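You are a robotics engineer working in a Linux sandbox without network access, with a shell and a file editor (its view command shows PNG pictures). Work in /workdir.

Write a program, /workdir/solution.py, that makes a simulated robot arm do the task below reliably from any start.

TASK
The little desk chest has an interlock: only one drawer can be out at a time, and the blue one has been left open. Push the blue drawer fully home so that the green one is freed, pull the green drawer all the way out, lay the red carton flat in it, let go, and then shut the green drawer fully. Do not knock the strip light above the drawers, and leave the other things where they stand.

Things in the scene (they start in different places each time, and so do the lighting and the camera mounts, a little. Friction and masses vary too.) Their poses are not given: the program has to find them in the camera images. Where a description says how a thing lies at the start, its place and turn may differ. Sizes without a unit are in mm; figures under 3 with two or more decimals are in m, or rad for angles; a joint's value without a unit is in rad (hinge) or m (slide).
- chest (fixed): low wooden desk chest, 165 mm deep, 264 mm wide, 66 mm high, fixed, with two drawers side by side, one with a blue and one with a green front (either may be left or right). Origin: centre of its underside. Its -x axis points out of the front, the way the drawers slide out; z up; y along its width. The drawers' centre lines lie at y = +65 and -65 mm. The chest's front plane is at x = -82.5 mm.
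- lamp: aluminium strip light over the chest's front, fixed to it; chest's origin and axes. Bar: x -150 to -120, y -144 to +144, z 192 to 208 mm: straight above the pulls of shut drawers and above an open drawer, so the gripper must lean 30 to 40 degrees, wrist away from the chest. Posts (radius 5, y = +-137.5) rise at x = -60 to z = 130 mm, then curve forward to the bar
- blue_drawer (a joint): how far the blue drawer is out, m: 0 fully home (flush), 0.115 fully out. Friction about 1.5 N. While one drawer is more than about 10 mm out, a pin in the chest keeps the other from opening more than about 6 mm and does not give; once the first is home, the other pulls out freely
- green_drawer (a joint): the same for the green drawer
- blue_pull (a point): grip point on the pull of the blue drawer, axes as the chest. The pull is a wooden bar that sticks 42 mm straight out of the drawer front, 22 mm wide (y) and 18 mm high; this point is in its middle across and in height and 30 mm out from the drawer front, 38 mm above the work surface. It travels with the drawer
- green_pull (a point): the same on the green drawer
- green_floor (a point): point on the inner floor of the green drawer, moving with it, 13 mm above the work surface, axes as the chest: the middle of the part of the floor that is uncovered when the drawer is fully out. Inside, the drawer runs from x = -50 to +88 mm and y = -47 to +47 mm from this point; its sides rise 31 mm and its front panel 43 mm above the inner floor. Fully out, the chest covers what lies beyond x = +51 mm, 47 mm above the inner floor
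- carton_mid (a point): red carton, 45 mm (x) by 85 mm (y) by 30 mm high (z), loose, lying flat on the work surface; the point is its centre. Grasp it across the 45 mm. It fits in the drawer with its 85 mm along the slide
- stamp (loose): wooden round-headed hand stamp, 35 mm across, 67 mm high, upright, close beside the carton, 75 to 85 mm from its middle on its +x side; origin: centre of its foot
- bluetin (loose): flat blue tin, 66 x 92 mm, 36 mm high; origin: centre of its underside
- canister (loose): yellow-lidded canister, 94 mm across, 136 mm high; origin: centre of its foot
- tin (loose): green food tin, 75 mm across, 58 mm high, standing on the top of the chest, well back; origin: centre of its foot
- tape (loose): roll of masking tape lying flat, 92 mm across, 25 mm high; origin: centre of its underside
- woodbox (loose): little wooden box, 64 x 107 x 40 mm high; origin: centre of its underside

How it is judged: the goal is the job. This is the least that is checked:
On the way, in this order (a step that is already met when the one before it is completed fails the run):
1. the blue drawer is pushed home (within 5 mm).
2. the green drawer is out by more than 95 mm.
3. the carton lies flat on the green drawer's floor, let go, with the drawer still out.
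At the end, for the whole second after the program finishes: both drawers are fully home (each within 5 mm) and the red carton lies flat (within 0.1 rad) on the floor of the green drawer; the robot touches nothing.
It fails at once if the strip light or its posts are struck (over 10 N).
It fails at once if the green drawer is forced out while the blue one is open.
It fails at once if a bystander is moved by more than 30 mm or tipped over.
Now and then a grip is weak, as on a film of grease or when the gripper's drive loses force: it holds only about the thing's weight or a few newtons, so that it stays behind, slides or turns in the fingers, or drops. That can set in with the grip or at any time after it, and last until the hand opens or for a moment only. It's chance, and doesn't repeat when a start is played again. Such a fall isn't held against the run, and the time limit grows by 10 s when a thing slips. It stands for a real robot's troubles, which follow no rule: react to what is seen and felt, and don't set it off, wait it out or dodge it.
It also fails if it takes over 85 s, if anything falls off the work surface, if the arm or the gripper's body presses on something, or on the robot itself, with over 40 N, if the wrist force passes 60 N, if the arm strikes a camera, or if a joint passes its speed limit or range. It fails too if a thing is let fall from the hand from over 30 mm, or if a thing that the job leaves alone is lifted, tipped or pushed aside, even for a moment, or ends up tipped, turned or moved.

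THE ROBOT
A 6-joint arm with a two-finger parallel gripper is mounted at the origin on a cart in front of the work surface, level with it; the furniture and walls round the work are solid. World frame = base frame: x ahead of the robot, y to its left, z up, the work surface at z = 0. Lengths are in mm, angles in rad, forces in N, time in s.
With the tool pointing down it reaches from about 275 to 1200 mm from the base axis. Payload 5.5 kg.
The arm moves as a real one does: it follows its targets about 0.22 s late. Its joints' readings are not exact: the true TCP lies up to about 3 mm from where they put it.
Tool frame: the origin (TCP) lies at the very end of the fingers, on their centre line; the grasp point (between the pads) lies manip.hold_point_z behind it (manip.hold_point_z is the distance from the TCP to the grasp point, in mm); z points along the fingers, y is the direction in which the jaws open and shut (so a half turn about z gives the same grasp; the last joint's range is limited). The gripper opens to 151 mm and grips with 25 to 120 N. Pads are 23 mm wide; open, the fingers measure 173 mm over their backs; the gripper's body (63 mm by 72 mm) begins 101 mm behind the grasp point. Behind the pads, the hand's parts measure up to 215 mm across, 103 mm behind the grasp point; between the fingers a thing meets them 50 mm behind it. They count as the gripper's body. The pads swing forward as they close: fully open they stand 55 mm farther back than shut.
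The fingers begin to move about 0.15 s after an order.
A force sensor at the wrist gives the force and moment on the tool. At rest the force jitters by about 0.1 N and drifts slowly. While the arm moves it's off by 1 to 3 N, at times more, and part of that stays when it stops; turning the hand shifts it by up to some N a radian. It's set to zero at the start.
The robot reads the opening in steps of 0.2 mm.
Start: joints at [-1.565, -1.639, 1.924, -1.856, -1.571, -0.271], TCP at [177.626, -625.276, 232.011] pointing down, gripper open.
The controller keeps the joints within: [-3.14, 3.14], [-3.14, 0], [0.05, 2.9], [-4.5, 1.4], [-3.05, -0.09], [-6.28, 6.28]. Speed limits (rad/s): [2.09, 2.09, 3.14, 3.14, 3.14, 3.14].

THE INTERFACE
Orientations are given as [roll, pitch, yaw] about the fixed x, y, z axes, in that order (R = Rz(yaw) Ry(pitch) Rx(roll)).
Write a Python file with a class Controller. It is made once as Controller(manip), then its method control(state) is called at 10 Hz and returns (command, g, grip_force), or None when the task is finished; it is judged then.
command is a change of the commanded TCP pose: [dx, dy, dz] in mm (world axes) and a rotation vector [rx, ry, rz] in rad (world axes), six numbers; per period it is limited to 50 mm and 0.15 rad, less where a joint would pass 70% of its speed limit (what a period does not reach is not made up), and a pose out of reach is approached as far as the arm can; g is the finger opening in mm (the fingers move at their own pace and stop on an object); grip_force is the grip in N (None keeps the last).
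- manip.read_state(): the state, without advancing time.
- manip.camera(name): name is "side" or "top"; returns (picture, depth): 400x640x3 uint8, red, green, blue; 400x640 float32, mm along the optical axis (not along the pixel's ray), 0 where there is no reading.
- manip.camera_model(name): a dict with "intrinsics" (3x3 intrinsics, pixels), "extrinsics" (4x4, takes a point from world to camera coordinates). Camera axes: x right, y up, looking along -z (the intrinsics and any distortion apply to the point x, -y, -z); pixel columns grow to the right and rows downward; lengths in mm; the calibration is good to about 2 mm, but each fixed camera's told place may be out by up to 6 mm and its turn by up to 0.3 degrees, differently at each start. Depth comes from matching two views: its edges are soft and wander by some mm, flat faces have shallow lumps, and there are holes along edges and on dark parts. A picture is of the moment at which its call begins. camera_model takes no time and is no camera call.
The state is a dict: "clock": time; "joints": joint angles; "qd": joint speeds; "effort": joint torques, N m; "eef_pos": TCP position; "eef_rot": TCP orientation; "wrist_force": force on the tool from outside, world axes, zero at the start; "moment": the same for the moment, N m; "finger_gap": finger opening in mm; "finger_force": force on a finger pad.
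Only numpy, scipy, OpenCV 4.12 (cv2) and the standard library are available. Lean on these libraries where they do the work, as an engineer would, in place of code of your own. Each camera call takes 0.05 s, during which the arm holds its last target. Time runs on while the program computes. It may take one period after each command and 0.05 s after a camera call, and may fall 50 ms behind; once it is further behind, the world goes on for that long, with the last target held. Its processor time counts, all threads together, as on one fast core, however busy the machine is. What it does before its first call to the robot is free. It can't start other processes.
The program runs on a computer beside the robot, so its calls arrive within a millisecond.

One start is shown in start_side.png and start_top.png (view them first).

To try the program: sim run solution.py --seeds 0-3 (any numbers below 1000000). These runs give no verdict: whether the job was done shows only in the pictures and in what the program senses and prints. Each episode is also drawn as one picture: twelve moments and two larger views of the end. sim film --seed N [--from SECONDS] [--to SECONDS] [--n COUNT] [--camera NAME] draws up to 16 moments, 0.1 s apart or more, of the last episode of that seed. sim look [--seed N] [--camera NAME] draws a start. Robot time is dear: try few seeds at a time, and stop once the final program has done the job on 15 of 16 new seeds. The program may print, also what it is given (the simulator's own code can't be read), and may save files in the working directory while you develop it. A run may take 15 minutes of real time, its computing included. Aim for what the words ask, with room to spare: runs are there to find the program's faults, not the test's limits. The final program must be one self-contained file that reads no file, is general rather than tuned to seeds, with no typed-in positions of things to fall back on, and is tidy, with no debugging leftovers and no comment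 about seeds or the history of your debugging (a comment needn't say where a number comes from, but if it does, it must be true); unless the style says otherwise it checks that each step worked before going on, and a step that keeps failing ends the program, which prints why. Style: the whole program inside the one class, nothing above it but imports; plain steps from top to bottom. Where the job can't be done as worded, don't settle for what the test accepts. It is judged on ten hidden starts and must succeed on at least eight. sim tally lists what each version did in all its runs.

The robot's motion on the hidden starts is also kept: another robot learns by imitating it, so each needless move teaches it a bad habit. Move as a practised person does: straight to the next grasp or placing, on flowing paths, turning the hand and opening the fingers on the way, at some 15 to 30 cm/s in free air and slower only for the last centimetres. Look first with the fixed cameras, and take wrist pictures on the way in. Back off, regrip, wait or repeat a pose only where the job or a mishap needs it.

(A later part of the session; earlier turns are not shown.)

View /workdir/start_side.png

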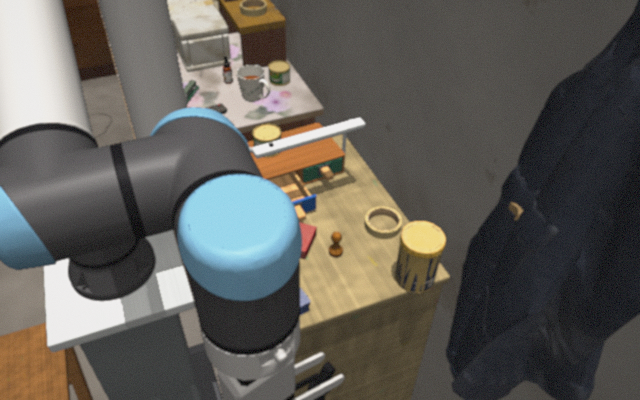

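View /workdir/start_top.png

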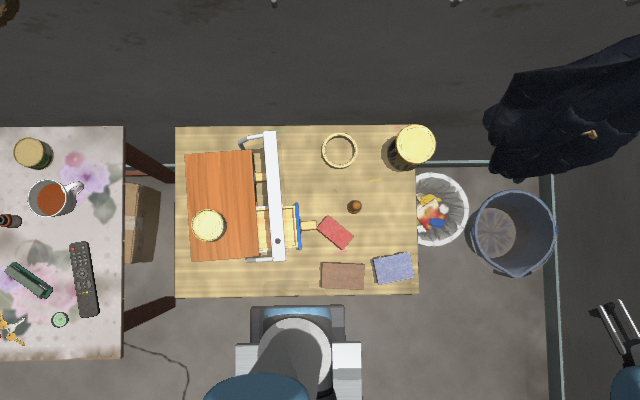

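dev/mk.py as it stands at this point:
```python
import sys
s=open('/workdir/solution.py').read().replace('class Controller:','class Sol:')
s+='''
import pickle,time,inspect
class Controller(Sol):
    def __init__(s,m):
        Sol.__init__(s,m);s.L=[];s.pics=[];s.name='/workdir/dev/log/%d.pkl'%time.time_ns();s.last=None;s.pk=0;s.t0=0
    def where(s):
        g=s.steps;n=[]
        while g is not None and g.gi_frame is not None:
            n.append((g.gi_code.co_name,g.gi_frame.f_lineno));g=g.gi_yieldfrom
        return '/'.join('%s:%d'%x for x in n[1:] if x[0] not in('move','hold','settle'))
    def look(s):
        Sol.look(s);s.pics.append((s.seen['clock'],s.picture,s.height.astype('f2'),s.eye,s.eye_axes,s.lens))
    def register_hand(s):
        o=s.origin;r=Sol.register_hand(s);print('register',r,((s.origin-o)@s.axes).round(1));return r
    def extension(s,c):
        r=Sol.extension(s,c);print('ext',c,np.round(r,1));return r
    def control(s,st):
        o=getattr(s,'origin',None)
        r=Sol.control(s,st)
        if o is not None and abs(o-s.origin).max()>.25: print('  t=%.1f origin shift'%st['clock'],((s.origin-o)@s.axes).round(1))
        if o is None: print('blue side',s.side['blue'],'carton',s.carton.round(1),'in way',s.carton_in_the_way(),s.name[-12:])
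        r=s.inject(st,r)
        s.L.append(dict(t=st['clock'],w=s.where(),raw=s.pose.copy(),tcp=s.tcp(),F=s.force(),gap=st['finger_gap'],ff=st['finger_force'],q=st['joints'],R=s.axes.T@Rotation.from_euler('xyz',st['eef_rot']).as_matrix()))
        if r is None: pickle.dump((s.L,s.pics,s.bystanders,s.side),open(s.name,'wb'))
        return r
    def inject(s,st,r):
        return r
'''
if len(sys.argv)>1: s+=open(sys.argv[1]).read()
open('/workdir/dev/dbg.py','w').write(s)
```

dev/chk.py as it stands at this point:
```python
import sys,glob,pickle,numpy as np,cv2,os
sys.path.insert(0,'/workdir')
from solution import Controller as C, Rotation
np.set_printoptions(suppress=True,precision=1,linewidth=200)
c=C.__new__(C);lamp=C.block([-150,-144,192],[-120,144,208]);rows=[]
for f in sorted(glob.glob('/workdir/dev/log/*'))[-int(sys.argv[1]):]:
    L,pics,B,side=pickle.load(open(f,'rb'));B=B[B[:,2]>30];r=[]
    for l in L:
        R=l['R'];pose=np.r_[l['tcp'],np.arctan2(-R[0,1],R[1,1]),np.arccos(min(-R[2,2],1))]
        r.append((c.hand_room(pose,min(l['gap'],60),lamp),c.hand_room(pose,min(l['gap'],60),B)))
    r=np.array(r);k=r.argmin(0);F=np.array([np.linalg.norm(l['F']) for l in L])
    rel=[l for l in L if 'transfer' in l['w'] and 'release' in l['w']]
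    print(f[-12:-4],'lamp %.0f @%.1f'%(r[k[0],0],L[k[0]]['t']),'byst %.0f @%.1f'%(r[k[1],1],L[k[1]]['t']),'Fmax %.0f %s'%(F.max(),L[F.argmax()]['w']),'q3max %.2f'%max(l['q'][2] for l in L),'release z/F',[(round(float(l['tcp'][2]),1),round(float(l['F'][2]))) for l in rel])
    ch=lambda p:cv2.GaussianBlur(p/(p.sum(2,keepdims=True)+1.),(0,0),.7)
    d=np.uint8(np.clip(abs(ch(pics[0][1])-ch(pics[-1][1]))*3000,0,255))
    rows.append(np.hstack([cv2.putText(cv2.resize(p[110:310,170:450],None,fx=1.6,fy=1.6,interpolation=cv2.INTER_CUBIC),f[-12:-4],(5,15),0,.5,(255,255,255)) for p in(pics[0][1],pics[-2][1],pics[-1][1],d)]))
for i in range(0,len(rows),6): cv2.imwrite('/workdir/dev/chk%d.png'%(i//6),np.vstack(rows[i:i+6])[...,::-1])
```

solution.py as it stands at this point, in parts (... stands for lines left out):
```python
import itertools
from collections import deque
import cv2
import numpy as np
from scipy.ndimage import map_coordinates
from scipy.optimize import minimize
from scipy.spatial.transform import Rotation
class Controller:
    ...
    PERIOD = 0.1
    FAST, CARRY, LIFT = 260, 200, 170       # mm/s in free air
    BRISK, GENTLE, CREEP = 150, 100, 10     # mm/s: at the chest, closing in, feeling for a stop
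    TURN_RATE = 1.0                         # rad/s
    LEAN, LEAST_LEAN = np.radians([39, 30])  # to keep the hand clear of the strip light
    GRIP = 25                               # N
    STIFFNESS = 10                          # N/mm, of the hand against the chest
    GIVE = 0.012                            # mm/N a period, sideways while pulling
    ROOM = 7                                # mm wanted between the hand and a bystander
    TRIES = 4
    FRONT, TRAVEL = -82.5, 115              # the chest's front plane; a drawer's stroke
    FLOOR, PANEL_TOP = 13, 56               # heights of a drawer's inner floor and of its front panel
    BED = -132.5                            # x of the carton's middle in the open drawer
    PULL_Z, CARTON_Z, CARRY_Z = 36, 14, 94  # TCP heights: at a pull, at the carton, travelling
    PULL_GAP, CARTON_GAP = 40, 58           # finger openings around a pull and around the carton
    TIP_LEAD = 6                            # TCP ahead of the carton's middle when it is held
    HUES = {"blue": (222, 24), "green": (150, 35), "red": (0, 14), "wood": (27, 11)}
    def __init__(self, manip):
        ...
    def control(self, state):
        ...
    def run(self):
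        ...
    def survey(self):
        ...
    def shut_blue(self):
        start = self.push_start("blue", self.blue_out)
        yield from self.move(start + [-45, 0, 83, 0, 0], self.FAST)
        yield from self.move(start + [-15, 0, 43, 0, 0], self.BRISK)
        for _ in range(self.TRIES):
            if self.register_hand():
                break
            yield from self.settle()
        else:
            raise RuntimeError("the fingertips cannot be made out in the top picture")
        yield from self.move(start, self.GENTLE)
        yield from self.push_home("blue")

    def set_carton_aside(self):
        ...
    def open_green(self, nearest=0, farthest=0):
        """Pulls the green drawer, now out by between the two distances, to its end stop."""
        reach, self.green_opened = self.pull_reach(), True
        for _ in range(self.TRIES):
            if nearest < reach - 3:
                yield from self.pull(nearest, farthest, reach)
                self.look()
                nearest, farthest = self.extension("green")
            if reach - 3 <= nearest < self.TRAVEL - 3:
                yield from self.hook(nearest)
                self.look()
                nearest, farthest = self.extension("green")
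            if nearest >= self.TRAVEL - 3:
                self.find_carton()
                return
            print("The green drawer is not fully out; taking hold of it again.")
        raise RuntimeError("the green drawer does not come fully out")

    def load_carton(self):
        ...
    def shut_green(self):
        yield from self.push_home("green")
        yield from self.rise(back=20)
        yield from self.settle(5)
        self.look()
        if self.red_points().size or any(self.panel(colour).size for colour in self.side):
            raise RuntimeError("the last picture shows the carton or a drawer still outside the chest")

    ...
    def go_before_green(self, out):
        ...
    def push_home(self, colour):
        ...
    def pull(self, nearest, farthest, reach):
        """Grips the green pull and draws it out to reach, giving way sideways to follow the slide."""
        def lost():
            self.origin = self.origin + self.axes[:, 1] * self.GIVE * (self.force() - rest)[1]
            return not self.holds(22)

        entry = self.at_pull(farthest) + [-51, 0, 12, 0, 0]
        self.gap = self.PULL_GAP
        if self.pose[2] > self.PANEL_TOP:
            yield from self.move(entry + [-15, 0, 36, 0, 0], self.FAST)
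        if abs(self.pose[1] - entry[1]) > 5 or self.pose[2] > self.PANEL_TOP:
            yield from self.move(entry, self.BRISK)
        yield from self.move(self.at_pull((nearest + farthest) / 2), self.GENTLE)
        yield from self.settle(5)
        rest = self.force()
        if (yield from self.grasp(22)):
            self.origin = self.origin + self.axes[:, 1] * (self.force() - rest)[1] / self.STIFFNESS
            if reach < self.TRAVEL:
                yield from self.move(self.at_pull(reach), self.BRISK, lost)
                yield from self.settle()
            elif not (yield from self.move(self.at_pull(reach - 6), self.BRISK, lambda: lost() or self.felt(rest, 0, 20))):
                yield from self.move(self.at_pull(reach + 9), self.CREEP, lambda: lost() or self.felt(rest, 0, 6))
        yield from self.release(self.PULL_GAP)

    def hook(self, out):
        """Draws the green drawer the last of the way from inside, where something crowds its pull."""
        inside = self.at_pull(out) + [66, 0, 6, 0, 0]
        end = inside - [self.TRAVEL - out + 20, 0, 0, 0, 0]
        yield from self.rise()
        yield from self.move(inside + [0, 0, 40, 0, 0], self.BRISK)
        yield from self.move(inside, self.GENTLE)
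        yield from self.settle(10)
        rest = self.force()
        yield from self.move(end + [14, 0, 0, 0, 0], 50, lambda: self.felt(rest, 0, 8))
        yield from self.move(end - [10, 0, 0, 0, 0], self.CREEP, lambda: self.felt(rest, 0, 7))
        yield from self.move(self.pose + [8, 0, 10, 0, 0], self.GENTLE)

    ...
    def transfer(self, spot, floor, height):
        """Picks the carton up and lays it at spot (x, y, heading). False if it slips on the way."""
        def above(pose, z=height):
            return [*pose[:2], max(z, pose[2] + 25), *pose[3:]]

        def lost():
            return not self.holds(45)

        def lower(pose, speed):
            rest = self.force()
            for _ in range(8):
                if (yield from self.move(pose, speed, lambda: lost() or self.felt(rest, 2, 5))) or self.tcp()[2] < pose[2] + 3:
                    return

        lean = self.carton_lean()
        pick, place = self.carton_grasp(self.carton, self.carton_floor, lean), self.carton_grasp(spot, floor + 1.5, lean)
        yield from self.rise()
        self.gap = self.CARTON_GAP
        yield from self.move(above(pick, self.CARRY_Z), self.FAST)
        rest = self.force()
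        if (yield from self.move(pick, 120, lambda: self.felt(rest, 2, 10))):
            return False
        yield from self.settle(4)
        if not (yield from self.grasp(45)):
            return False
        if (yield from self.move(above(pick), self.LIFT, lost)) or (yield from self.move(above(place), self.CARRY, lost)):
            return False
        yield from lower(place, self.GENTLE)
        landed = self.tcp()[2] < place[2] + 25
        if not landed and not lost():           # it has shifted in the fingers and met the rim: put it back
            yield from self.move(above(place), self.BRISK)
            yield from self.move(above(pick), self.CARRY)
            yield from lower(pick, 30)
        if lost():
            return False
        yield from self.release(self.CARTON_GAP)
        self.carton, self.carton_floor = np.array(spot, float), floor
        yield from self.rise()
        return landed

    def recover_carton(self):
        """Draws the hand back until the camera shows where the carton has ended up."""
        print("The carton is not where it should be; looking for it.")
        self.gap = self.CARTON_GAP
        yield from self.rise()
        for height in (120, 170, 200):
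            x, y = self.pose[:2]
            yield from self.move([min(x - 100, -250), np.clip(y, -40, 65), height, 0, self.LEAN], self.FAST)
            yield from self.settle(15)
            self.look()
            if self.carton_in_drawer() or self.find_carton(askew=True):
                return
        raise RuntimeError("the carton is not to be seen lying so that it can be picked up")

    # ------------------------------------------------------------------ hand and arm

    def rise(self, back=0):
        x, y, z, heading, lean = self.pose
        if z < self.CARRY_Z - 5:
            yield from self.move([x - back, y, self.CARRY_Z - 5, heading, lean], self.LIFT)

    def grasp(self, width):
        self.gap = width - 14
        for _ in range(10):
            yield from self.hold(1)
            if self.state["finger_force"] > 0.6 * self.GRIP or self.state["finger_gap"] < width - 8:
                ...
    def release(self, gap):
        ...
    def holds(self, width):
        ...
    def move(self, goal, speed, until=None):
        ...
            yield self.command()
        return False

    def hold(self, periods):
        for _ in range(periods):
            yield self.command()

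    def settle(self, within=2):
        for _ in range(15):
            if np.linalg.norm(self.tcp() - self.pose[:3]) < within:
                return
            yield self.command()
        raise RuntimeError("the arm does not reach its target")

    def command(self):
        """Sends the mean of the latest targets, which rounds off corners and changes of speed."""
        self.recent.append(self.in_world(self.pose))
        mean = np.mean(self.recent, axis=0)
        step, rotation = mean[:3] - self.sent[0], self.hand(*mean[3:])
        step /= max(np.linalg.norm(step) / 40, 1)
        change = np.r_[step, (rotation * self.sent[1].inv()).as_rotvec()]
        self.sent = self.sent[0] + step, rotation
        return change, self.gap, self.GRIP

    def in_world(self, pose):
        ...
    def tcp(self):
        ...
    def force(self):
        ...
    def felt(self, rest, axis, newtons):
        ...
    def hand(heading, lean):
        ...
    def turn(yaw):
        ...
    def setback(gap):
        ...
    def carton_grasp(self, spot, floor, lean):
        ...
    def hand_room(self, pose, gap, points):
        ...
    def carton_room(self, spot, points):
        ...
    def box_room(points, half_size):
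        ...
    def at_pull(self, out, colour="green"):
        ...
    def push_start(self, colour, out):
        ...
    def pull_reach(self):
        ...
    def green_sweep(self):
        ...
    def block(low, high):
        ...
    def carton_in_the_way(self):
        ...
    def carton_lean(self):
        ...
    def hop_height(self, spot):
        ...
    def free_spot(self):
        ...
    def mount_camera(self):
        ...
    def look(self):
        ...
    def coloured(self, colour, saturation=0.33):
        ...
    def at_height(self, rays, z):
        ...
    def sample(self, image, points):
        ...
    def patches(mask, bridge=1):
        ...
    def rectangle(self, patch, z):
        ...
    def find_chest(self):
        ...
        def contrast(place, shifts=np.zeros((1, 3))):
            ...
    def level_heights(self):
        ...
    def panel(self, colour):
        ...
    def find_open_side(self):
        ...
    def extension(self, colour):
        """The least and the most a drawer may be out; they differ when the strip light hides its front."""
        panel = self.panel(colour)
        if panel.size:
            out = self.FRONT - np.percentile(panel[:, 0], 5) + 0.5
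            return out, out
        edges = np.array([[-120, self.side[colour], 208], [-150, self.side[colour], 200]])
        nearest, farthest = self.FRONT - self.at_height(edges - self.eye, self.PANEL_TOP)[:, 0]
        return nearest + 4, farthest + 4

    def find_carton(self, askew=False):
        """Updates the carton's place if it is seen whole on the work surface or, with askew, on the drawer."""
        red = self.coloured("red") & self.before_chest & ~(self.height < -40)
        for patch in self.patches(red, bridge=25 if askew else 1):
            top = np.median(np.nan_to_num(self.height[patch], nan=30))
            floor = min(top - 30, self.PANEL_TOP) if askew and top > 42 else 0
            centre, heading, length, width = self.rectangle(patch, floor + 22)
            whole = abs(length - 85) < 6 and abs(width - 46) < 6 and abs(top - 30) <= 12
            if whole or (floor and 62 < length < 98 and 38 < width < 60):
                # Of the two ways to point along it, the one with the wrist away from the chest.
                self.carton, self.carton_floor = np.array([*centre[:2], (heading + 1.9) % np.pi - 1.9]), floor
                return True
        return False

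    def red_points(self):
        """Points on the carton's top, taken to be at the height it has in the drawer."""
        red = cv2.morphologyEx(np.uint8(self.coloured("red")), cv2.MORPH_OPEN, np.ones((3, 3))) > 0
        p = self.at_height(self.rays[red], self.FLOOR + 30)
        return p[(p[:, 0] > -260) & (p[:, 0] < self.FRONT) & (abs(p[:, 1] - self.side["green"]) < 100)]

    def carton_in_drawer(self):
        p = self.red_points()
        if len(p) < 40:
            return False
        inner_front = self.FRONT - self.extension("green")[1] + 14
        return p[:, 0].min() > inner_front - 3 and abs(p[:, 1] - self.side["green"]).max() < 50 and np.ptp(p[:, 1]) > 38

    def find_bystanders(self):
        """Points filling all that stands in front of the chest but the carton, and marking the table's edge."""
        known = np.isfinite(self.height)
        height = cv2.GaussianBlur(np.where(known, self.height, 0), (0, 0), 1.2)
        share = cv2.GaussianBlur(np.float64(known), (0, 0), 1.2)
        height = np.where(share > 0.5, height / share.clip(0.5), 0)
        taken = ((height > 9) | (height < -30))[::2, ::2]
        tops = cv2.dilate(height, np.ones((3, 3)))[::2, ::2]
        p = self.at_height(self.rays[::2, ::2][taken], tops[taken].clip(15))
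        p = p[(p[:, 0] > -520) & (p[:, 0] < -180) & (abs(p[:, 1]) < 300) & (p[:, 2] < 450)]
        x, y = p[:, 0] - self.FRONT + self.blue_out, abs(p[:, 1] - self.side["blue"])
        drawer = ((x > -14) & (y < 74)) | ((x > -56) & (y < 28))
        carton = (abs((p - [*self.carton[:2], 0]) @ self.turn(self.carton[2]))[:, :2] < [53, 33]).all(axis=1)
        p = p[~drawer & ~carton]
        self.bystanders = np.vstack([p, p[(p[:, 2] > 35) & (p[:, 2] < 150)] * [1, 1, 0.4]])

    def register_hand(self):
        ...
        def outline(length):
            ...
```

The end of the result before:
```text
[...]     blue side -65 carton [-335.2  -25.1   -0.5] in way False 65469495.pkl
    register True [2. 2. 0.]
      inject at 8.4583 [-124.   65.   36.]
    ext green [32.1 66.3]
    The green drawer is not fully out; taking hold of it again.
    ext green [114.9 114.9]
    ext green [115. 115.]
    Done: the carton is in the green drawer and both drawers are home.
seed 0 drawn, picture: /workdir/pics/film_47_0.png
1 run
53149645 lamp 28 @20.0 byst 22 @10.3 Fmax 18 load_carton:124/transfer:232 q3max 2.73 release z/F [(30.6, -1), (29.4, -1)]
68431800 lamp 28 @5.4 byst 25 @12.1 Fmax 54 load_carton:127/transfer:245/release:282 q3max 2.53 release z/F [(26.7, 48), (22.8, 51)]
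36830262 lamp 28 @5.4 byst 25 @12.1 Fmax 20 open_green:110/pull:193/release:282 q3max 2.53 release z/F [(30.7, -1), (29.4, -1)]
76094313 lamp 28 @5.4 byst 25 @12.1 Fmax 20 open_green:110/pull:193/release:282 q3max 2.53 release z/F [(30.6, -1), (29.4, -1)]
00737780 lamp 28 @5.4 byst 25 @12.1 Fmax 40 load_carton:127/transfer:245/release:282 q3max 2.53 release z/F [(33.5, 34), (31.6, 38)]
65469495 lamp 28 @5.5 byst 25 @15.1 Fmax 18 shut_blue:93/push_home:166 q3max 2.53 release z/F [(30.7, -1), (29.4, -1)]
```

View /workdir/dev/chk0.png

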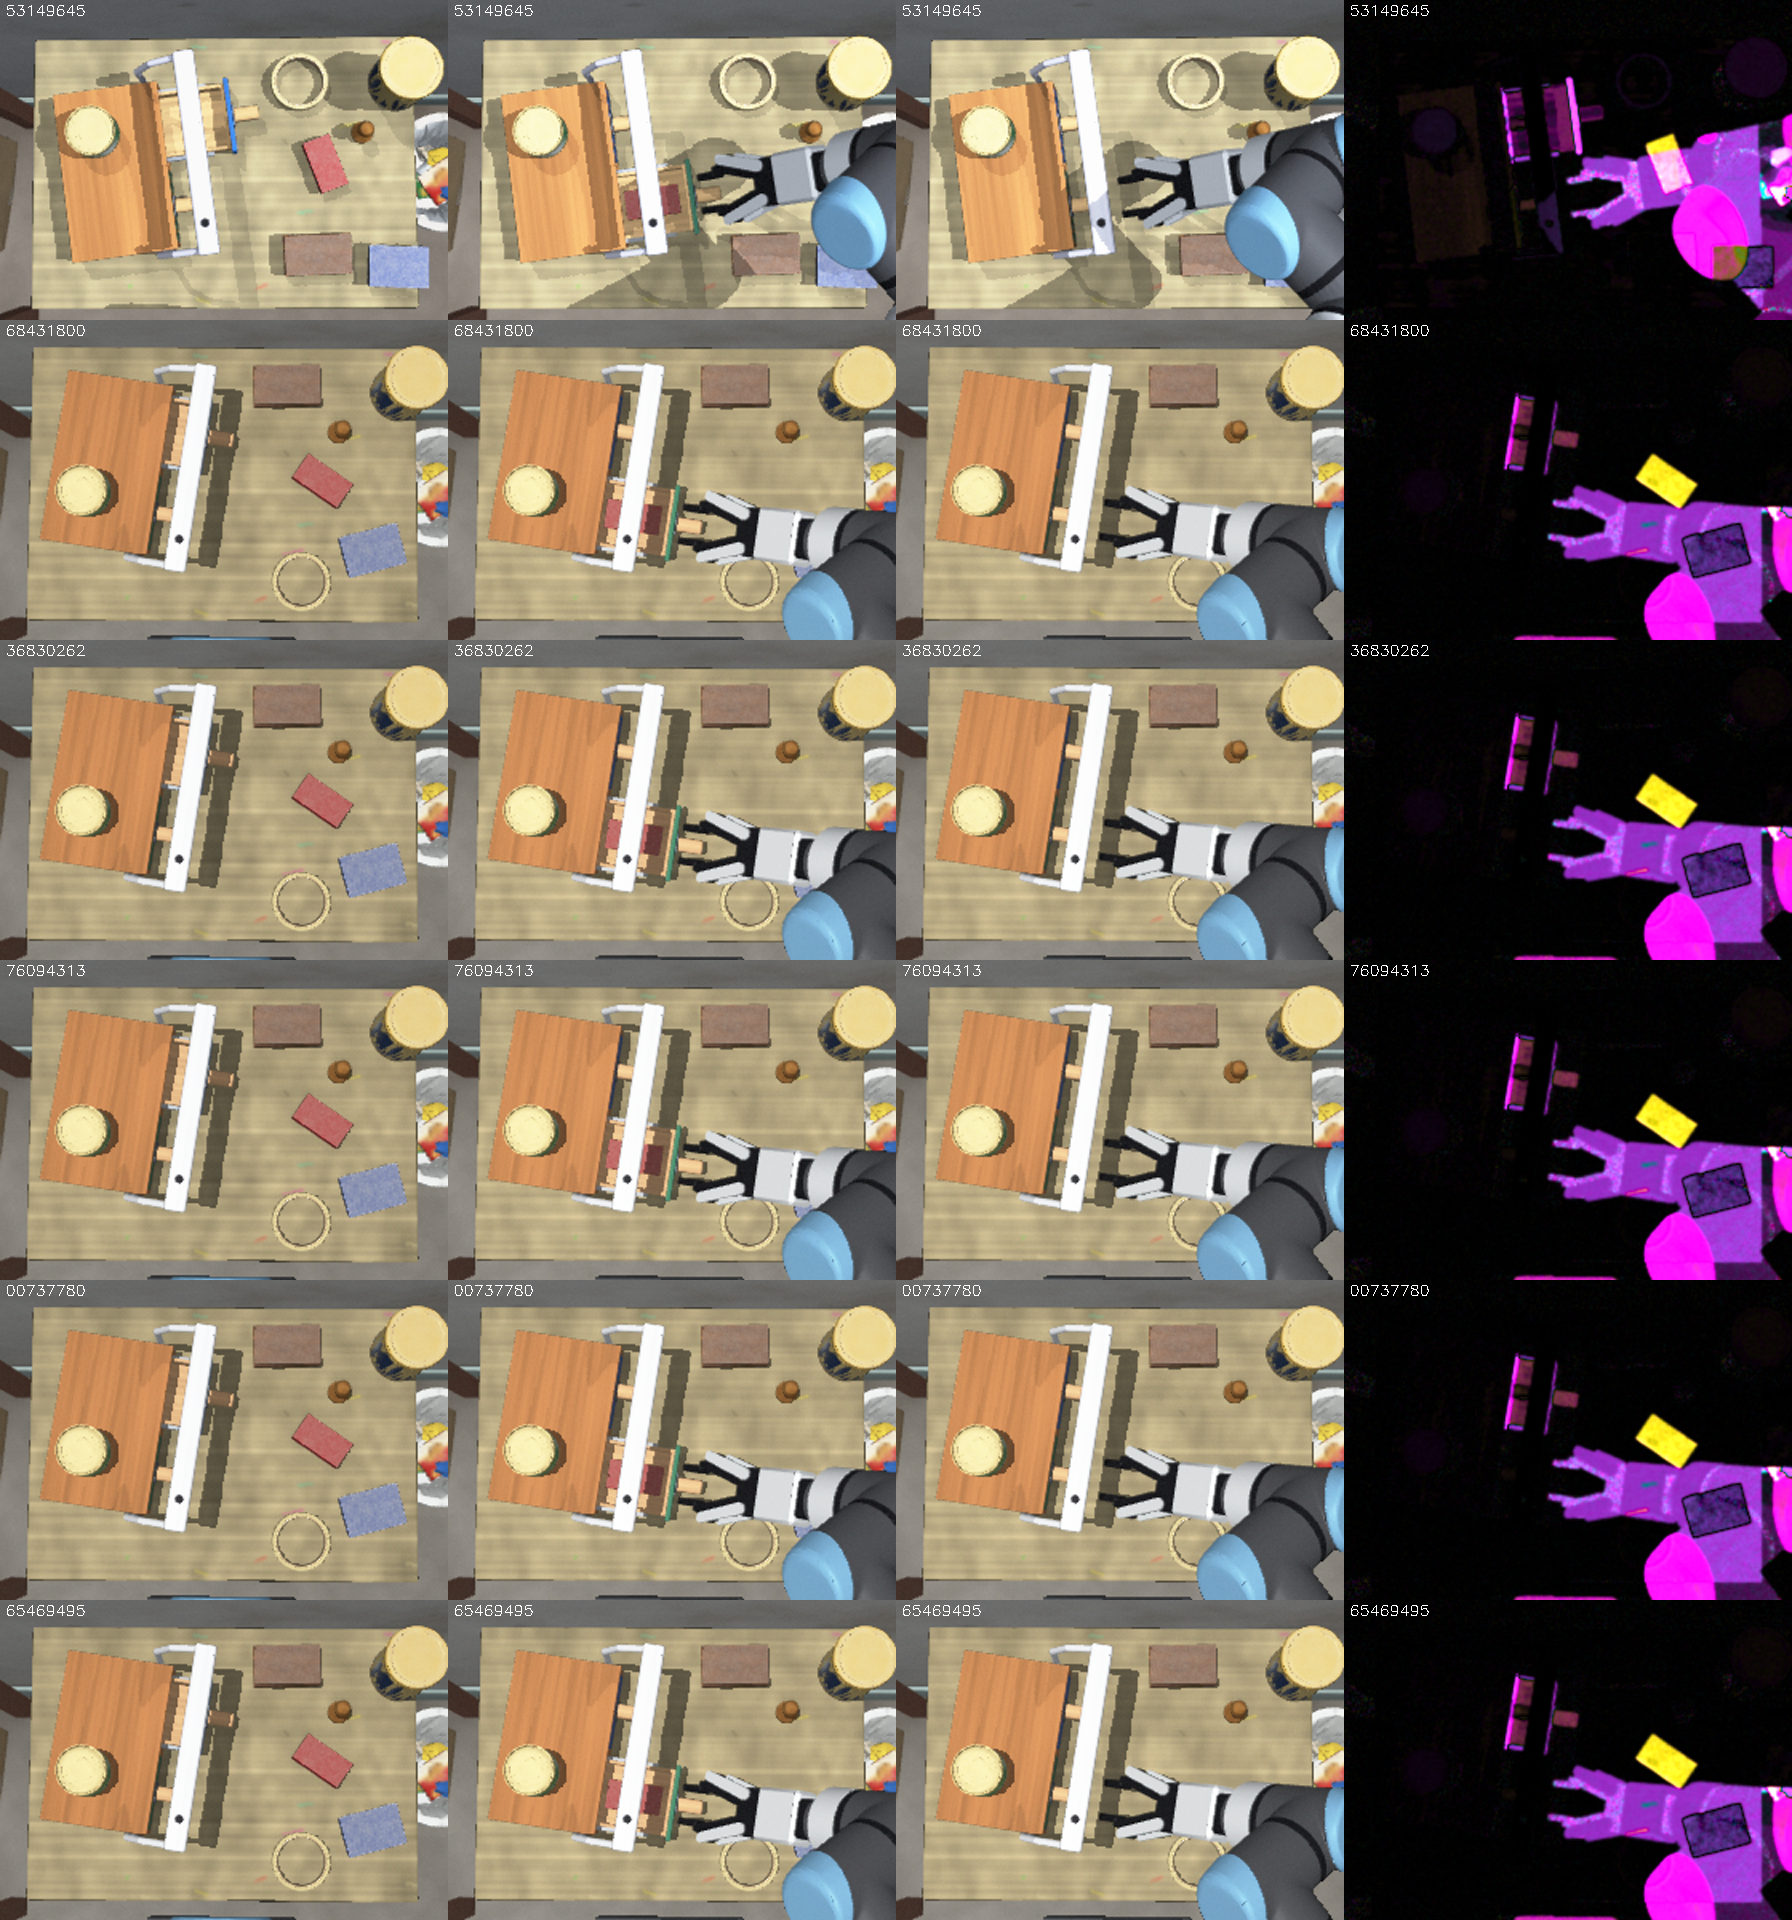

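```bash
cd /workdir; python3 - <<'E'
s=open('solution.py').read()
def rep(a,b,n=1):
    global s
    assert s.count(a)==n,(a,s.count(a))
    s=s.replace(a,b)
rep('''        def lower(pose, speed):
            rest = self.force()
            for _ in range(8):
                if (yield from self.move(pose, speed, lambda: lost() or self.felt(rest, 2, 5))) or self.tcp()[2] < pose[2] + 3:
                    return

''','')
rep('''        if (yield from self.move(pick, 120, lambda: self.felt(rest, 2, 10))):
            return False
        yield from self.settle(4)
        if not (yield from self.grasp(45)):
''','''        if (yield from self.arrive(pick, 120, 4, lambda: self.felt(rest, 2, 10))) or not (yield from self.grasp(45)):
''')
rep("yield from lower(place, self.GENTLE)","yield from self.lower(place, self.GENTLE)")
rep("yield from lower(pick, 30)","yield from self.lower(pick, 25)")
rep('''    def recover_carton(self):''','''    def lower(self, pose, speed):
        """Lowers the carton until it is down or touches; with care if the grip turns out to be slack."""
        def stop():
            return not self.holds(45) or self.felt(rest, 2, 5)

        def slack():
            return self.state["finger_force"] < 0.4 * self.GRIP

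        rest = self.force()
        if (yield from self.arrive(pose, speed, 3, lambda: stop() or slack())) and not stop():
            yield from self.hold(4)
            yield from self.arrive(pose, 20, 3, stop)

    def recover_carton(self):''')
a=s.index("    def settle(self");b=s.index("    def command(self")
s=s[:a]+'''    def arrive(self, goal, speed, within, until=None):
        """As move, but goes on until the lagging arm is within so many mm of goal."""
        for _ in range(20):
            if (yield from self.move(goal, speed, until)):
                return True
            if np.linalg.norm(self.tcp() - self.pose[:3]) < within:
                return False
        raise RuntimeError("the arm does not reach its target")

'''+s[b:]
rep("            yield from self.settle()\n        else:\n            raise RuntimeError(\"the fingertips","            yield from self.hold(4)\n        else:\n            raise RuntimeError(\"the fingertips")
rep('''        yield from self.rise(back=20)
        yield from self.settle(5)
''','''        yield from self.arrive(self.pose + [-20, 0, 40, 0, 0], self.BRISK, 5)
''')
rep('''        yield from self.move(self.at_pull((nearest + farthest) / 2), self.GENTLE)
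        yield from self.settle(5)
''','''        yield from self.arrive(self.at_pull((nearest + farthest) / 2), self.GENTLE, 5)
''')
rep('''                yield from self.move(self.at_pull(reach), self.BRISK, lost)
                yield from self.settle()
''','''                yield from self.arrive(self.at_pull(reach), self.BRISK, 2, lost)
''')
rep('''        yield from self.move(inside, self.GENTLE)
        yield from self.settle(10)
''','''        yield from self.arrive(inside, self.GENTLE, 15)
''')
rep("yield from self.move(end + [14, 0, 0, 0, 0], 50,","yield from self.move(end + [10, 0, 0, 0, 0], 70,")
rep('''            yield from self.move([min(x - 100, -250), np.clip(y, -40, 65), height, 0, self.LEAN], self.FAST)
            yield from self.settle(15)
''','''            yield from self.arrive([min(x - 100, -250), np.clip(y, -40, 65), height, 0, self.LEAN], self.FAST, 15)
''')
rep('''    def rise(self, back=0):
        x, y, z, heading, lean = self.pose
        if z < self.CARRY_Z - 5:
            yield from self.move([x - back, y, self.CARRY_Z - 5, heading, lean], self.LIFT)
''','''    def rise(self):
        if self.pose[2] < self.CARRY_Z - 6:
            yield from self.move([*self.pose[:2], self.CARRY_Z - 5, *self.pose[3:]], self.LIFT)
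''')
open('solution.py','w').write(s)
m=open('dev/mk.py').read()
m=m.replace("        if r is None: pickle","""        w=s.L[-1]['w']
        if r is not None and s.gap in(8,31) and 'grasp' not in w and st['finger_force']<18: print('  WEAK',round(st['clock'],1),w,s.tcp().round(),round(st['finger_gap'],1),round(st['finger_force'],1),s.force().round(1))
        if r is None or np.linalg.norm(s.force())>35: pickle""")
open('dev/mk.py','w').write(m)
E
for m in edge; do python3 dev/mk.py dev/inj.py; (echo "MODE='$m'"; cat dev/dbg.py) > dev/f_$m.py; echo == $m; sim run dev/f_$m.py --seeds 0-2 | grep -v 'origin shift'; done; python3 dev/chk.py 3
```

```text
== edge
seed 0: ran (21.22 s, 0.07 s of it while the program computed)
  peaks (forces smoothed over 0.04 s; joint_speed as a share of its limit): {'wrist_N': 18.78, 'joint_speed': 0.16}
  printed:
    ext blue [32.1 66.3]
    blue side -65 carton [-335.2  -25.1   -0.5] in way False 70888039.pkl
    register True [2. 2. 0.]
    ext green [115. 115.]
      inject at 14.3167 [-159.   50.   93.]
      WEAK 14.5 load_carton:127/transfer:224/lower:247 [-136.   60.   86.] 47.8 0.0 [ 1.1 -0.3  1.1]
      WEAK 14.6 load_carton:127/transfer:224/lower:247 [-131.   63.   80.] 48.0 0.0 [ 0.8  0.2 -1.2]
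      WEAK 14.7 load_carton:127/transfer:224/lower:247 [-132.   63.   80.] 48.0 0.0 [-0.3 -0.2  0.1]
      WEAK 14.8 load_carton:127/transfer:224/lower:247 [-134.   61.   83.] 48.0 0.0 [-0.2 -0.2  0.8]
      WEAK 14.9 load_carton:127/transfer:224/lower:248/arrive:307 [-135.   61.   85.] 41.7 0.0 [-0.4 -0.4  0.1]
    The carton is not where it should be; looking for it.
    ext green [115. 115.]
    ext green [115. 115.]
    ext green [115. 115.]
    Done: the carton is in the green drawer and both drawers are home.
seed 1: ran (21.25 s)
  peaks (forces smoothed over 0.04 s; joint_speed as a share of its limit): {'wrist_N': 17.95, 'joint_speed': 0.25}
  printed:
    ext blue [72.4 72.4]
    blue side -65.0 carton [-325.2   82.2   -0.6] in way False 32072108.pkl
    register True [-4.5 -5.5  0. ]
    ext green [112.4 112.4]
      inject at 14.45 [-162.   67.   93.]
      WEAK 14.7 load_carton:127/transfer:224/lower:247 [-138.   65.   86.] 47.8 0.0 [ 0.3 -0.5  0.4]
      WEAK 14.8 load_carton:127/transfer:224/lower:247 [-132.   65.   80.] 48.0 0.0 [ 1.  -0.5 -2.1]
      WEAK 14.8 load_carton:127/transfer:224/lower:247 [-133.   65.   80.] 48.0 0.0 [ 0.2 -0.  -0.1]
      WEAK 14.9 load_carton:127/transfer:224/lower:247 [-135.   65.   83.] 48.0 0.0 [-0.5  0.2 -0.3]
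      WEAK 15.1 load_carton:127/transfer:224/lower:248/arrive:307 [-137.   65.   85.] 41.7 0.0 [-0.1  0.1 -0.3]
    The carton is not where it should be; looking for it.
    ext green [112.3 112.3]
    ext green [112.3 112.3]
    ext green [112.3 112.3]
    Done: the carton is in the green drawer and both drawers are home.
seed 2: ran (25.75 s)
  peaks (forces smoothed over 0.04 s; joint_speed as a share of its limit): {'wrist_N': 17.27, 'joint_speed': 0.37}
  printed:
    ext blue [88.8 88.8]
    blue side -65.0 carton [-259.3   40.5   -0.8] in way True 04837393.pkl
    register True [0. 3. 0.]
    ext green [115.2 115.2]
      inject at 18.75 [-161.   60.   93.]
      WEAK 18.9 load_carton:127/transfer:224/lower:247 [-137.   63.   86.] 47.8 0.0 [ 1.1 -0.   0.1]
      WEAK 19.1 load_carton:127/transfer:224/lower:247 [-131.   64.   80.] 48.0 0.0 [ 1.1  0.6 -1.9]
      WEAK 19.1 load_carton:127/transfer:224/lower:247 [-132.   64.   80.] 48.0 0.0 [-0.  -0.1 -0.2]
      WEAK 19.2 load_carton:127/transfer:224/lower:247 [-134.   64.   83.] 48.0 0.0 [-0.6  0.   0.3]
      WEAK 19.4 load_carton:127/transfer:224/lower:248/arrive:307 [-136.   63.   85.] 41.7 0.0 [-0.3  0.  -0.1]
    The carton is not where it should be; looking for it.
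    ext green [115.2 115.2]
    ext green [115.2 115.2]
    ext green [115.2 115.2]
    Done: the carton is in the green drawer and both drawers are home.
seed 0 drawn, picture: /workdir/pics/film_50_0.png
seed 1 drawn, picture: /workdir/pics/film_50_1.png
seed 2 drawn, picture: /workdir/pics/film_50_2.png
3 run
04837393 lamp 28 @5.6 byst 20 @10.5 Fmax 18 open_green:110/pull:190/release:280 q3max 2.75 release z/F [(17.5, -1), (16.4, -1)]
70888039 lamp 28 @5.5 byst 25 @12.1 Fmax 19 open_green:110/pull:190/release:280 q3max 2.53 release z/F []
32072108 lamp 21 @14.8 byst 7 @12.7 Fmax 17 load_carton:127/transfer:222 q3max 2.56 release z/F []
```

```bash
cd /workdir; cat > dev/ext.py <<'E'
import sys,glob,pickle,numpy as np,cv2
sys.path.insert(0,'/workdir')
from solution import Controller as C
for f in sorted(glob.glob('/workdir/dev/log/*')):
    L,pics,B,side=pickle.load(open(f,'rb'));c=C.__new__(C);c.side=side;o=[]
    for t,pic,h,c.eye,c.eye_axes,c.lens in pics[2:-1]:
        v,u=np.indices((400,640));c.rays=np.dstack([(u-c.lens[0,2])/c.lens[0,0],(c.lens[1,2]-v)/c.lens[1,1],-np.ones(u.shape)])@c.eye_axes.T
        c.hue,c.sat,c.val=cv2.split(cv2.cvtColor(np.float32(pic)/255,cv2.COLOR_RGB2HSV))
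        p=c.panel('green')
        if len(p): o.append('n%d p5 %.1f mean %.1f'%(len(p),-82-np.percentile(p[:,0],5),-82.5+4-p[:,0].mean()))
        r=c.red_points()
        if len(r) and r[:,0].min()>-190: o.append('[red %d x %.0f..%.0f y %.0f..%.0f]'%(len(r),r[:,0].min(),r[:,0].max(),r[:,1].min()-side['green'],r[:,1].max()-side['green']))
    print(f[-12:-4],*o)
E
python3 dev/ext.py
sed -i "s/'in':held/'panel':held and p[0]>-235,'rim':held and p[0]>-205,'in':held/" dev/inj.py
for m in panel rim; do python3 dev/mk.py dev/inj.py; (echo "MODE='$m'"; cat dev/dbg.py) > dev/f_$m.py; echo == $m; sim run dev/f_$m.py --seeds 0-1 | grep -v -e 'origin shift' -e WEAK; done; python3 dev/chk.py 4
```

View /workdir/dev/chk0.png

```text
47967422 n110 p5 115.0 mean 115.9 n110 p5 114.6 mean 115.5 [red 360 x -173..-88 y -22..23]
70186539 n109 p5 73.3 mean 74.2 n50 p5 114.2 mean 115.2 n106 p5 113.9 mean 115.0 [red 351 x -175..-91 y -21..25]
34340175 n128 p5 115.0 mean 115.4 n129 p5 115.0 mean 115.5 [red 361 x -176..-91 y -22..24]
35473672 n99 p5 113.7 mean 114.7 n83 p5 113.4 mean 114.8 [red 349 x -176..-92 y -22..27]
45268593 n121 p5 114.5 mean 115.0 n120 p5 114.5 mean 115.0 [red 344 x -175..-91 y -23..26]
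76556878 n110 p5 102.6 mean 104.1 n55 p5 114.9 mean 115.2 n114 p5 114.8 mean 115.1 [red 347 x -174..-93 y -22..25]
53149645 n110 p5 114.6 mean 115.5 n108 p5 114.4 mean 115.4 [red 337 x -173..-89 y -22..23]
68431800 n111 p5 115.0 mean 115.9 n108 p5 113.5 mean 114.4 [red 350 x -173..-88 y -23..22]
36830262 n111 p5 115.0 mean 115.9 n111 p5 115.0 mean 115.9 n110 p5 115.0 mean 115.9 [red 354 x -174..-89 y -23..22]
76094313 n111 p5 115.0 mean 115.9 n110 p5 115.0 mean 115.9 n110 p5 115.0 mean 115.9 [red 353 x -175..-90 y -23..22]
00737780 n111 p5 115.0 mean 115.9 n109 p5 114.0 mean 115.0 [red 356 x -176..-91 y -23..22]
65469495 n108 p5 114.9 mean 115.8 n111 p5 115.0 mean 115.9 [red 353 x -174..-89 y -23..22]
04837393 n103 p5 115.2 mean 116.1 n105 p5 115.2 mean 116.1 [red 345 x -177..-93 y -14..31]
70888039 n110 p5 115.0 mean 115.9 n108 p5 115.0 mean 115.8 [red 361 x -177..-92 y -17..28]
32072108 n101 p5 112.4 mean 114.5 n97 p5 112.3 mean 114.4 [red 352 x -177..-95 y -18..25]
== panel
seed 0: ran (24.7 s)
  peaks (forces smoothed over 0.04 s; joint_speed as a share of its limit): {'wrist_N': 18.99, 'joint_speed': 0.16}
  printed:
    ext blue [32.1 66.3]
    blue side -65 carton [-335.2  -25.1   -0.5] in way False 19160624.pkl
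    register True [2. 2. 0.]
    ext green [115. 115.]
      inject at 13.85 [-231.   17.   94.]
    The carton is not where it should be; looking for it.
    ext green [114.8 114.8]
    ext green [114.8 114.8]
    ext green [114.8 114.8]
    ext green [114.6 114.6]
    Done: the carton is in the green drawer and both drawers are home.
seed 1: ran (32.16 s, 0.06 s of it while the program computed)
  peaks (forces smoothed over 0.04 s; joint_speed as a share of its limit): {'wrist_N': 47.29, 'joint_speed': 0.29}
  printed:
    ext blue [72.4 72.4]
    blue side -65.0 carton [-325.2   82.2   -0.6] in way False 50893688.pkl
    register True [-4.5 -5.5  0. ]
    ext green [112.4 112.4]
      inject at 14.2083 [-217.   71.   94.]
    The carton is not where it should be; looking for it.
    ext green [112.4 112.4]
    ext green [112.4 112.4]
    Done: the carton is in the green drawer and both drawers are home.
seed 0 drawn, picture: /workdir/pics/film_52_0.png
seed 1 drawn, picture: /workdir/pics/film_52_1.png
2 run
== rim
seed 0: ran (18.66 s, 0.06 s of it while the program computed)
  peaks (forces smoothed over 0.04 s; joint_speed as a share of its limit): {'wrist_N': 18.9, 'joint_speed': 0.15}
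  printed:
    ext blue [32.1 66.3]
    blue side -65 carton [-335.2  -25.1   -0.5] in way False 68132514.pkl
    register True [2. 2. 0.]
    ext green [115. 115.]
      inject at 14.1083 [-194.   34.   94.]
    The carton is not where it should be; looking for it.
    ext green [114.8 114.8]
    ext green [114.8 114.8]
    ext green [114.8 114.8]
    Stopped: the carton is not to be seen lying so that it can be picked up
seed 1: ran (18.8 s)
  peaks (forces smoothed over 0.04 s; joint_speed as a share of its limit): {'wrist_N': 17.95, 'joint_speed': 0.25}
  printed:
    ext blue [72.4 72.4]
    blue side -65.0 carton [-325.2   82.2   -0.6] in way False 78513754.pkl
    register True [-4.5 -5.5  0. ]
    ext green [112.4 112.4]
      inject at 14.25 [-198.   70.   94.]
    The carton is not where it should be; looking for it.
    ext green [112.3 112.3]
    ext green [112.3 112.3]
    ext green [112.3 112.3]
    Stopped: the carton is not to be seen lying so that it can be picked up
seed 0 drawn, picture: /workdir/pics/film_54_0.png
seed 1 drawn, picture: /workdir/pics/film_54_1.png
2 run
50893688 lamp 28 @29.7 byst 7 @12.7 Fmax 46 load_carton:127/transfer:232/release:280 q3max 2.59 release z/F [(28.2, 21), (26.4, 38), (30.6, -2), (29.4, -2)]
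19160624 lamp 28 @5.4 byst 25 @12.1 Fmax 20 open_green:110/pull:190/release:280 q3max 2.53 release z/F [(30.7, -1), (29.4, -1)]
68132514 lamp 28 @5.5 byst 25 @12.1 Fmax 19 open_green:110/pull:190/release:280 q3max 2.53 release z/F []
78513754 lamp 28 @14.6 byst 7 @12.7 Fmax 17 load_carton:127/transfer:222 q3max 2.56 release z/F []
```

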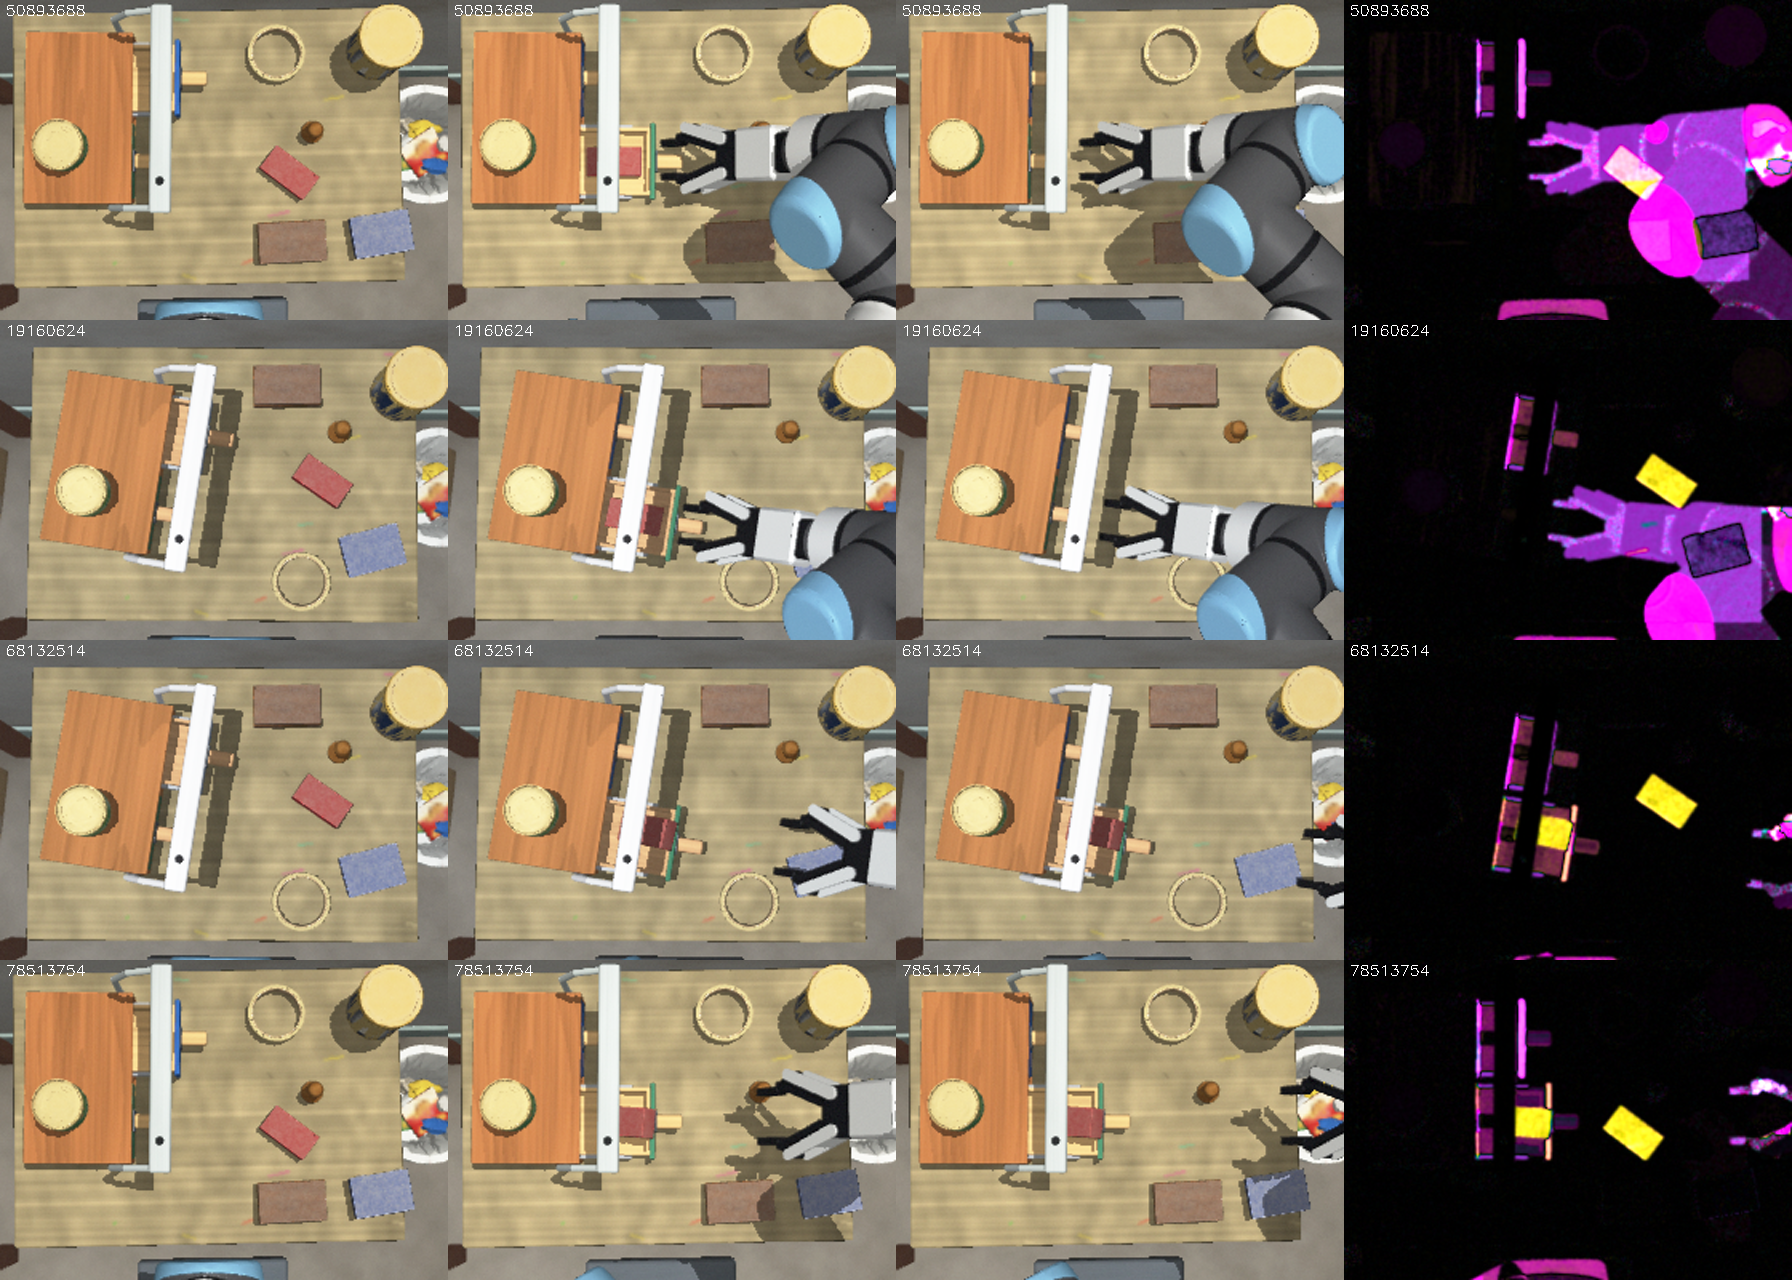

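```bash
cd /workdir; python3 - <<'E'
s=open('solution.py').read()
def rep(a,b,n=1):
    global s
    assert s.count(a)==n,(a,s.count(a))
    s=s.replace(a,b)
rep("out = self.FRONT - np.percentile(panel[:, 0], 5) + 0.5","out = self.FRONT - panel[:, 0].mean() + 3.7")
s=s.replace("self.TRAVEL - 3:","self.TRAVEL - 4:").replace("reach - 3","reach - 4")
a=s.index("        yield from self.lower(place, self.GENTLE)");b=s.index("    def lower(self")
s=s[:a]+'''        yield from self.lower(place, 25 if self.carton_floor else self.GENTLE)
        if lost():
            return False
        yield from self.release(self.CARTON_GAP)
        self.carton, self.carton_floor = np.array(spot, float), 0
        yield from self.rise()
        return True

'''+s[b:]
a=s.index("    def find_carton(");b=s.index("    def red_points(")
s=s[:a]+'''    def find_carton(self, fallen=False):
        """Updates the carton's place. A fallen one may also lie on the drawer or partly under the strip light."""
        red = self.coloured("red") & self.before_chest & ~(self.height < -40)
        for patch in self.patches(red, bridge=25 if fallen else 1):
            top = np.median(np.nan_to_num(self.height[patch], nan=30))
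            floor = np.clip(top - 30, 40, self.PANEL_TOP) if fallen and top > 48 else 0
            centre, heading, length, width = self.rectangle(patch, floor + 22)
            cut = fallen and length < 79 and self.at_height(self.rays[patch], floor + 30)[:, 0].max() > -155
            if cut and length < 60 and abs(np.sin(heading)) > 0.7:
                heading, length, width = heading + np.pi / 2, width, length
            # Of the two ways to point along it, the one with the wrist away from the chest.
            heading = (heading + 1.9) % np.pi - 1.9
            if cut:
                centre, length = centre + self.turn(heading)[:, 0] * (85 - length) / 2, 85
            if 79 < length < (98 if floor else 92) and 40 < width < (60 if floor else 53) and (floor or abs(top - 30) < 12):
                self.carton, self.carton_floor = np.r_[centre[:2], heading], floor
                return True
        return False

'''+s[b:]
rep("askew=True","fallen=True")
a=s.index("    def carton_in_drawer(");b=s.index("    def find_bystanders(")
s=s[:a]+'''    def carton_in_drawer(self):
        """Whether the carton is seen within the green drawer's walls, broad side up and no higher than they are."""
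        p = self.red_points()
        if len(p) < 40:
            return False
        inner_front = self.FRONT - self.extension("green")[1] + 14
        near_end = p[p[:, 0] < p[:, 0].min() + 18]
        top = np.median(self.sample(np.nan_to_num(self.height), near_end))
        return (p[:, 0].min() > inner_front - 3 and abs(p[:, 1] - self.side["green"]).max() < 50
                and np.ptp(p[:, 1]) > 38 and top < self.FLOOR + 42)

'''+s[b:]
open('solution.py','w').write(s)
e=open('dev/ext.py').read()
e=e.replace("        if len(r) and r[:,0].min()>-190:","        if len(r)>40: o.append('top %.0f'%np.median(c.sample(np.nan_to_num(np.float32(h)),r[r[:,0]<r[:,0].min()+18])))\n        if len(r) and r[:,0].min()>-205:").replace("        if len(p): o.append('n%d","        if 0: o.append('n%d")
open('dev/ext.py','w').write(e)
E
python3 dev/ext.py;for m in rim; do python3 dev/mk.py dev/inj.py; (echo "MODE='$m'"; cat dev/dbg.py) > dev/f_$m.py; echo == $m; sim run dev/f_$m.py --seeds 0-1 | grep -v -e 'origin shift' -e WEAK; done; python3 dev/chk.py 2
```

```text
47967422 top 31 [red 360 x -173..-88 y -22..23]
70186539 top 37 top 35 top 39 [red 351 x -175..-91 y -21..25]
34340175 top 35 [red 361 x -176..-91 y -22..24]
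35473672 top 40 [red 349 x -176..-92 y -22..27]
45268593 top 29 top 43 [red 344 x -175..-91 y -23..26]
76556878 top 46 [red 347 x -174..-93 y -22..25]
53149645 top 36 [red 337 x -173..-89 y -22..23]
68431800 top 37 [red 350 x -173..-88 y -23..22]
36830262 top 37 [red 354 x -174..-89 y -23..22]
76094313 top 31 top 30 [red 353 x -175..-90 y -23..22]
00737780 top 34 [red 356 x -176..-91 y -23..22]
65469495 top 32 [red 353 x -174..-89 y -23..22]
04837393 top 29 [red 345 x -177..-93 y -14..31]
70888039 top 36 [red 361 x -177..-92 y -17..28]
32072108 top 40 [red 352 x -177..-95 y -18..25]
50893688 top 40 [red 360 x -174..-92 y -20..22]
19160624 top 71 top 35 [red 359 x -175..-89 y -25..23]
68132514 top 72 [red 357 x -194..-145 y -36..10] top 73 [red 357 x -194..-145 y -36..10]
78513754 top 64 [red 401 x -196..-142 y -20..24] top 67 [red 401 x -196..-142 y -20..24]
== rim
seed 0: ran (25.3 s)
  peaks (forces smoothed over 0.04 s; joint_speed as a share of its limit): {'wrist_N': 18.99, 'joint_speed': 0.16}
  printed:
    ext blue [32.1 66.3]
    blue side -65 carton [-335.2  -25.1   -0.5] in way False 31595120.pkl
    register True [2. 2. 0.]
    ext green [115.6 115.6]
      inject at 14.05 [-194.   34.   94.]
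    The carton is not where it should be; looking for it.
    ext green [115.6 115.6]
    ext green [115.6 115.6]
    ext green [115.6 115.6]
    ext green [110.3 110.3]
    Done: the carton is in the green drawer and both drawers are home.
seed 1: ran (42.0 s, 0.05 s of it while the program computed)
  peaks (forces smoothed over 0.04 s; joint_speed as a share of its limit): {'wrist_N': 19.43, 'joint_speed': 0.25}
  printed:
    ext blue [72.1 72.1]
    blue side -65.0 carton [-325.2   82.2   -0.6] in way False 50680195.pkl
    register True [-4.5 -5.5  0. ]
    ext green [114.2 114.2]
      inject at 14.3 [-198.   70.   94.]
    The carton is not where it should be; looking for it.
    ext green [113.7 113.7]
    ext green [113.7 113.7]
    ext green [113.7 113.7]
    ext green [110.8 110.8]
    The carton is not where it should be; looking for it.
    ext green [110.8 110.8]
    ext green [110.8 110.8]
    ext green [110.8 110.8]
    ext green [114.2 114.2]
    ext green [114.2 114.2]
    Done: the carton is in the green drawer and both drawers are home.
seed 0 drawn, picture: /workdir/pics/film_56_0.png
seed 1 drawn, picture: /workdir/pics/film_56_1.png
2 run
31595120 lamp 24 @18.0 byst 25 @12.1 Fmax 20 open_green:110/pull:190/release:275 q3max 2.53 release z/F [(53.0, 9), (50.8, 8)]
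50680195 lamp 25 @18.2 byst 7 @12.7 Fmax 19 shut_green:144/push_home:165 q3max 2.56 release z/F [(60.4, 12), (58.5, 10), (40.0, 10), (38.2, 13), (30.6, -2), (29.4, -2)]
```

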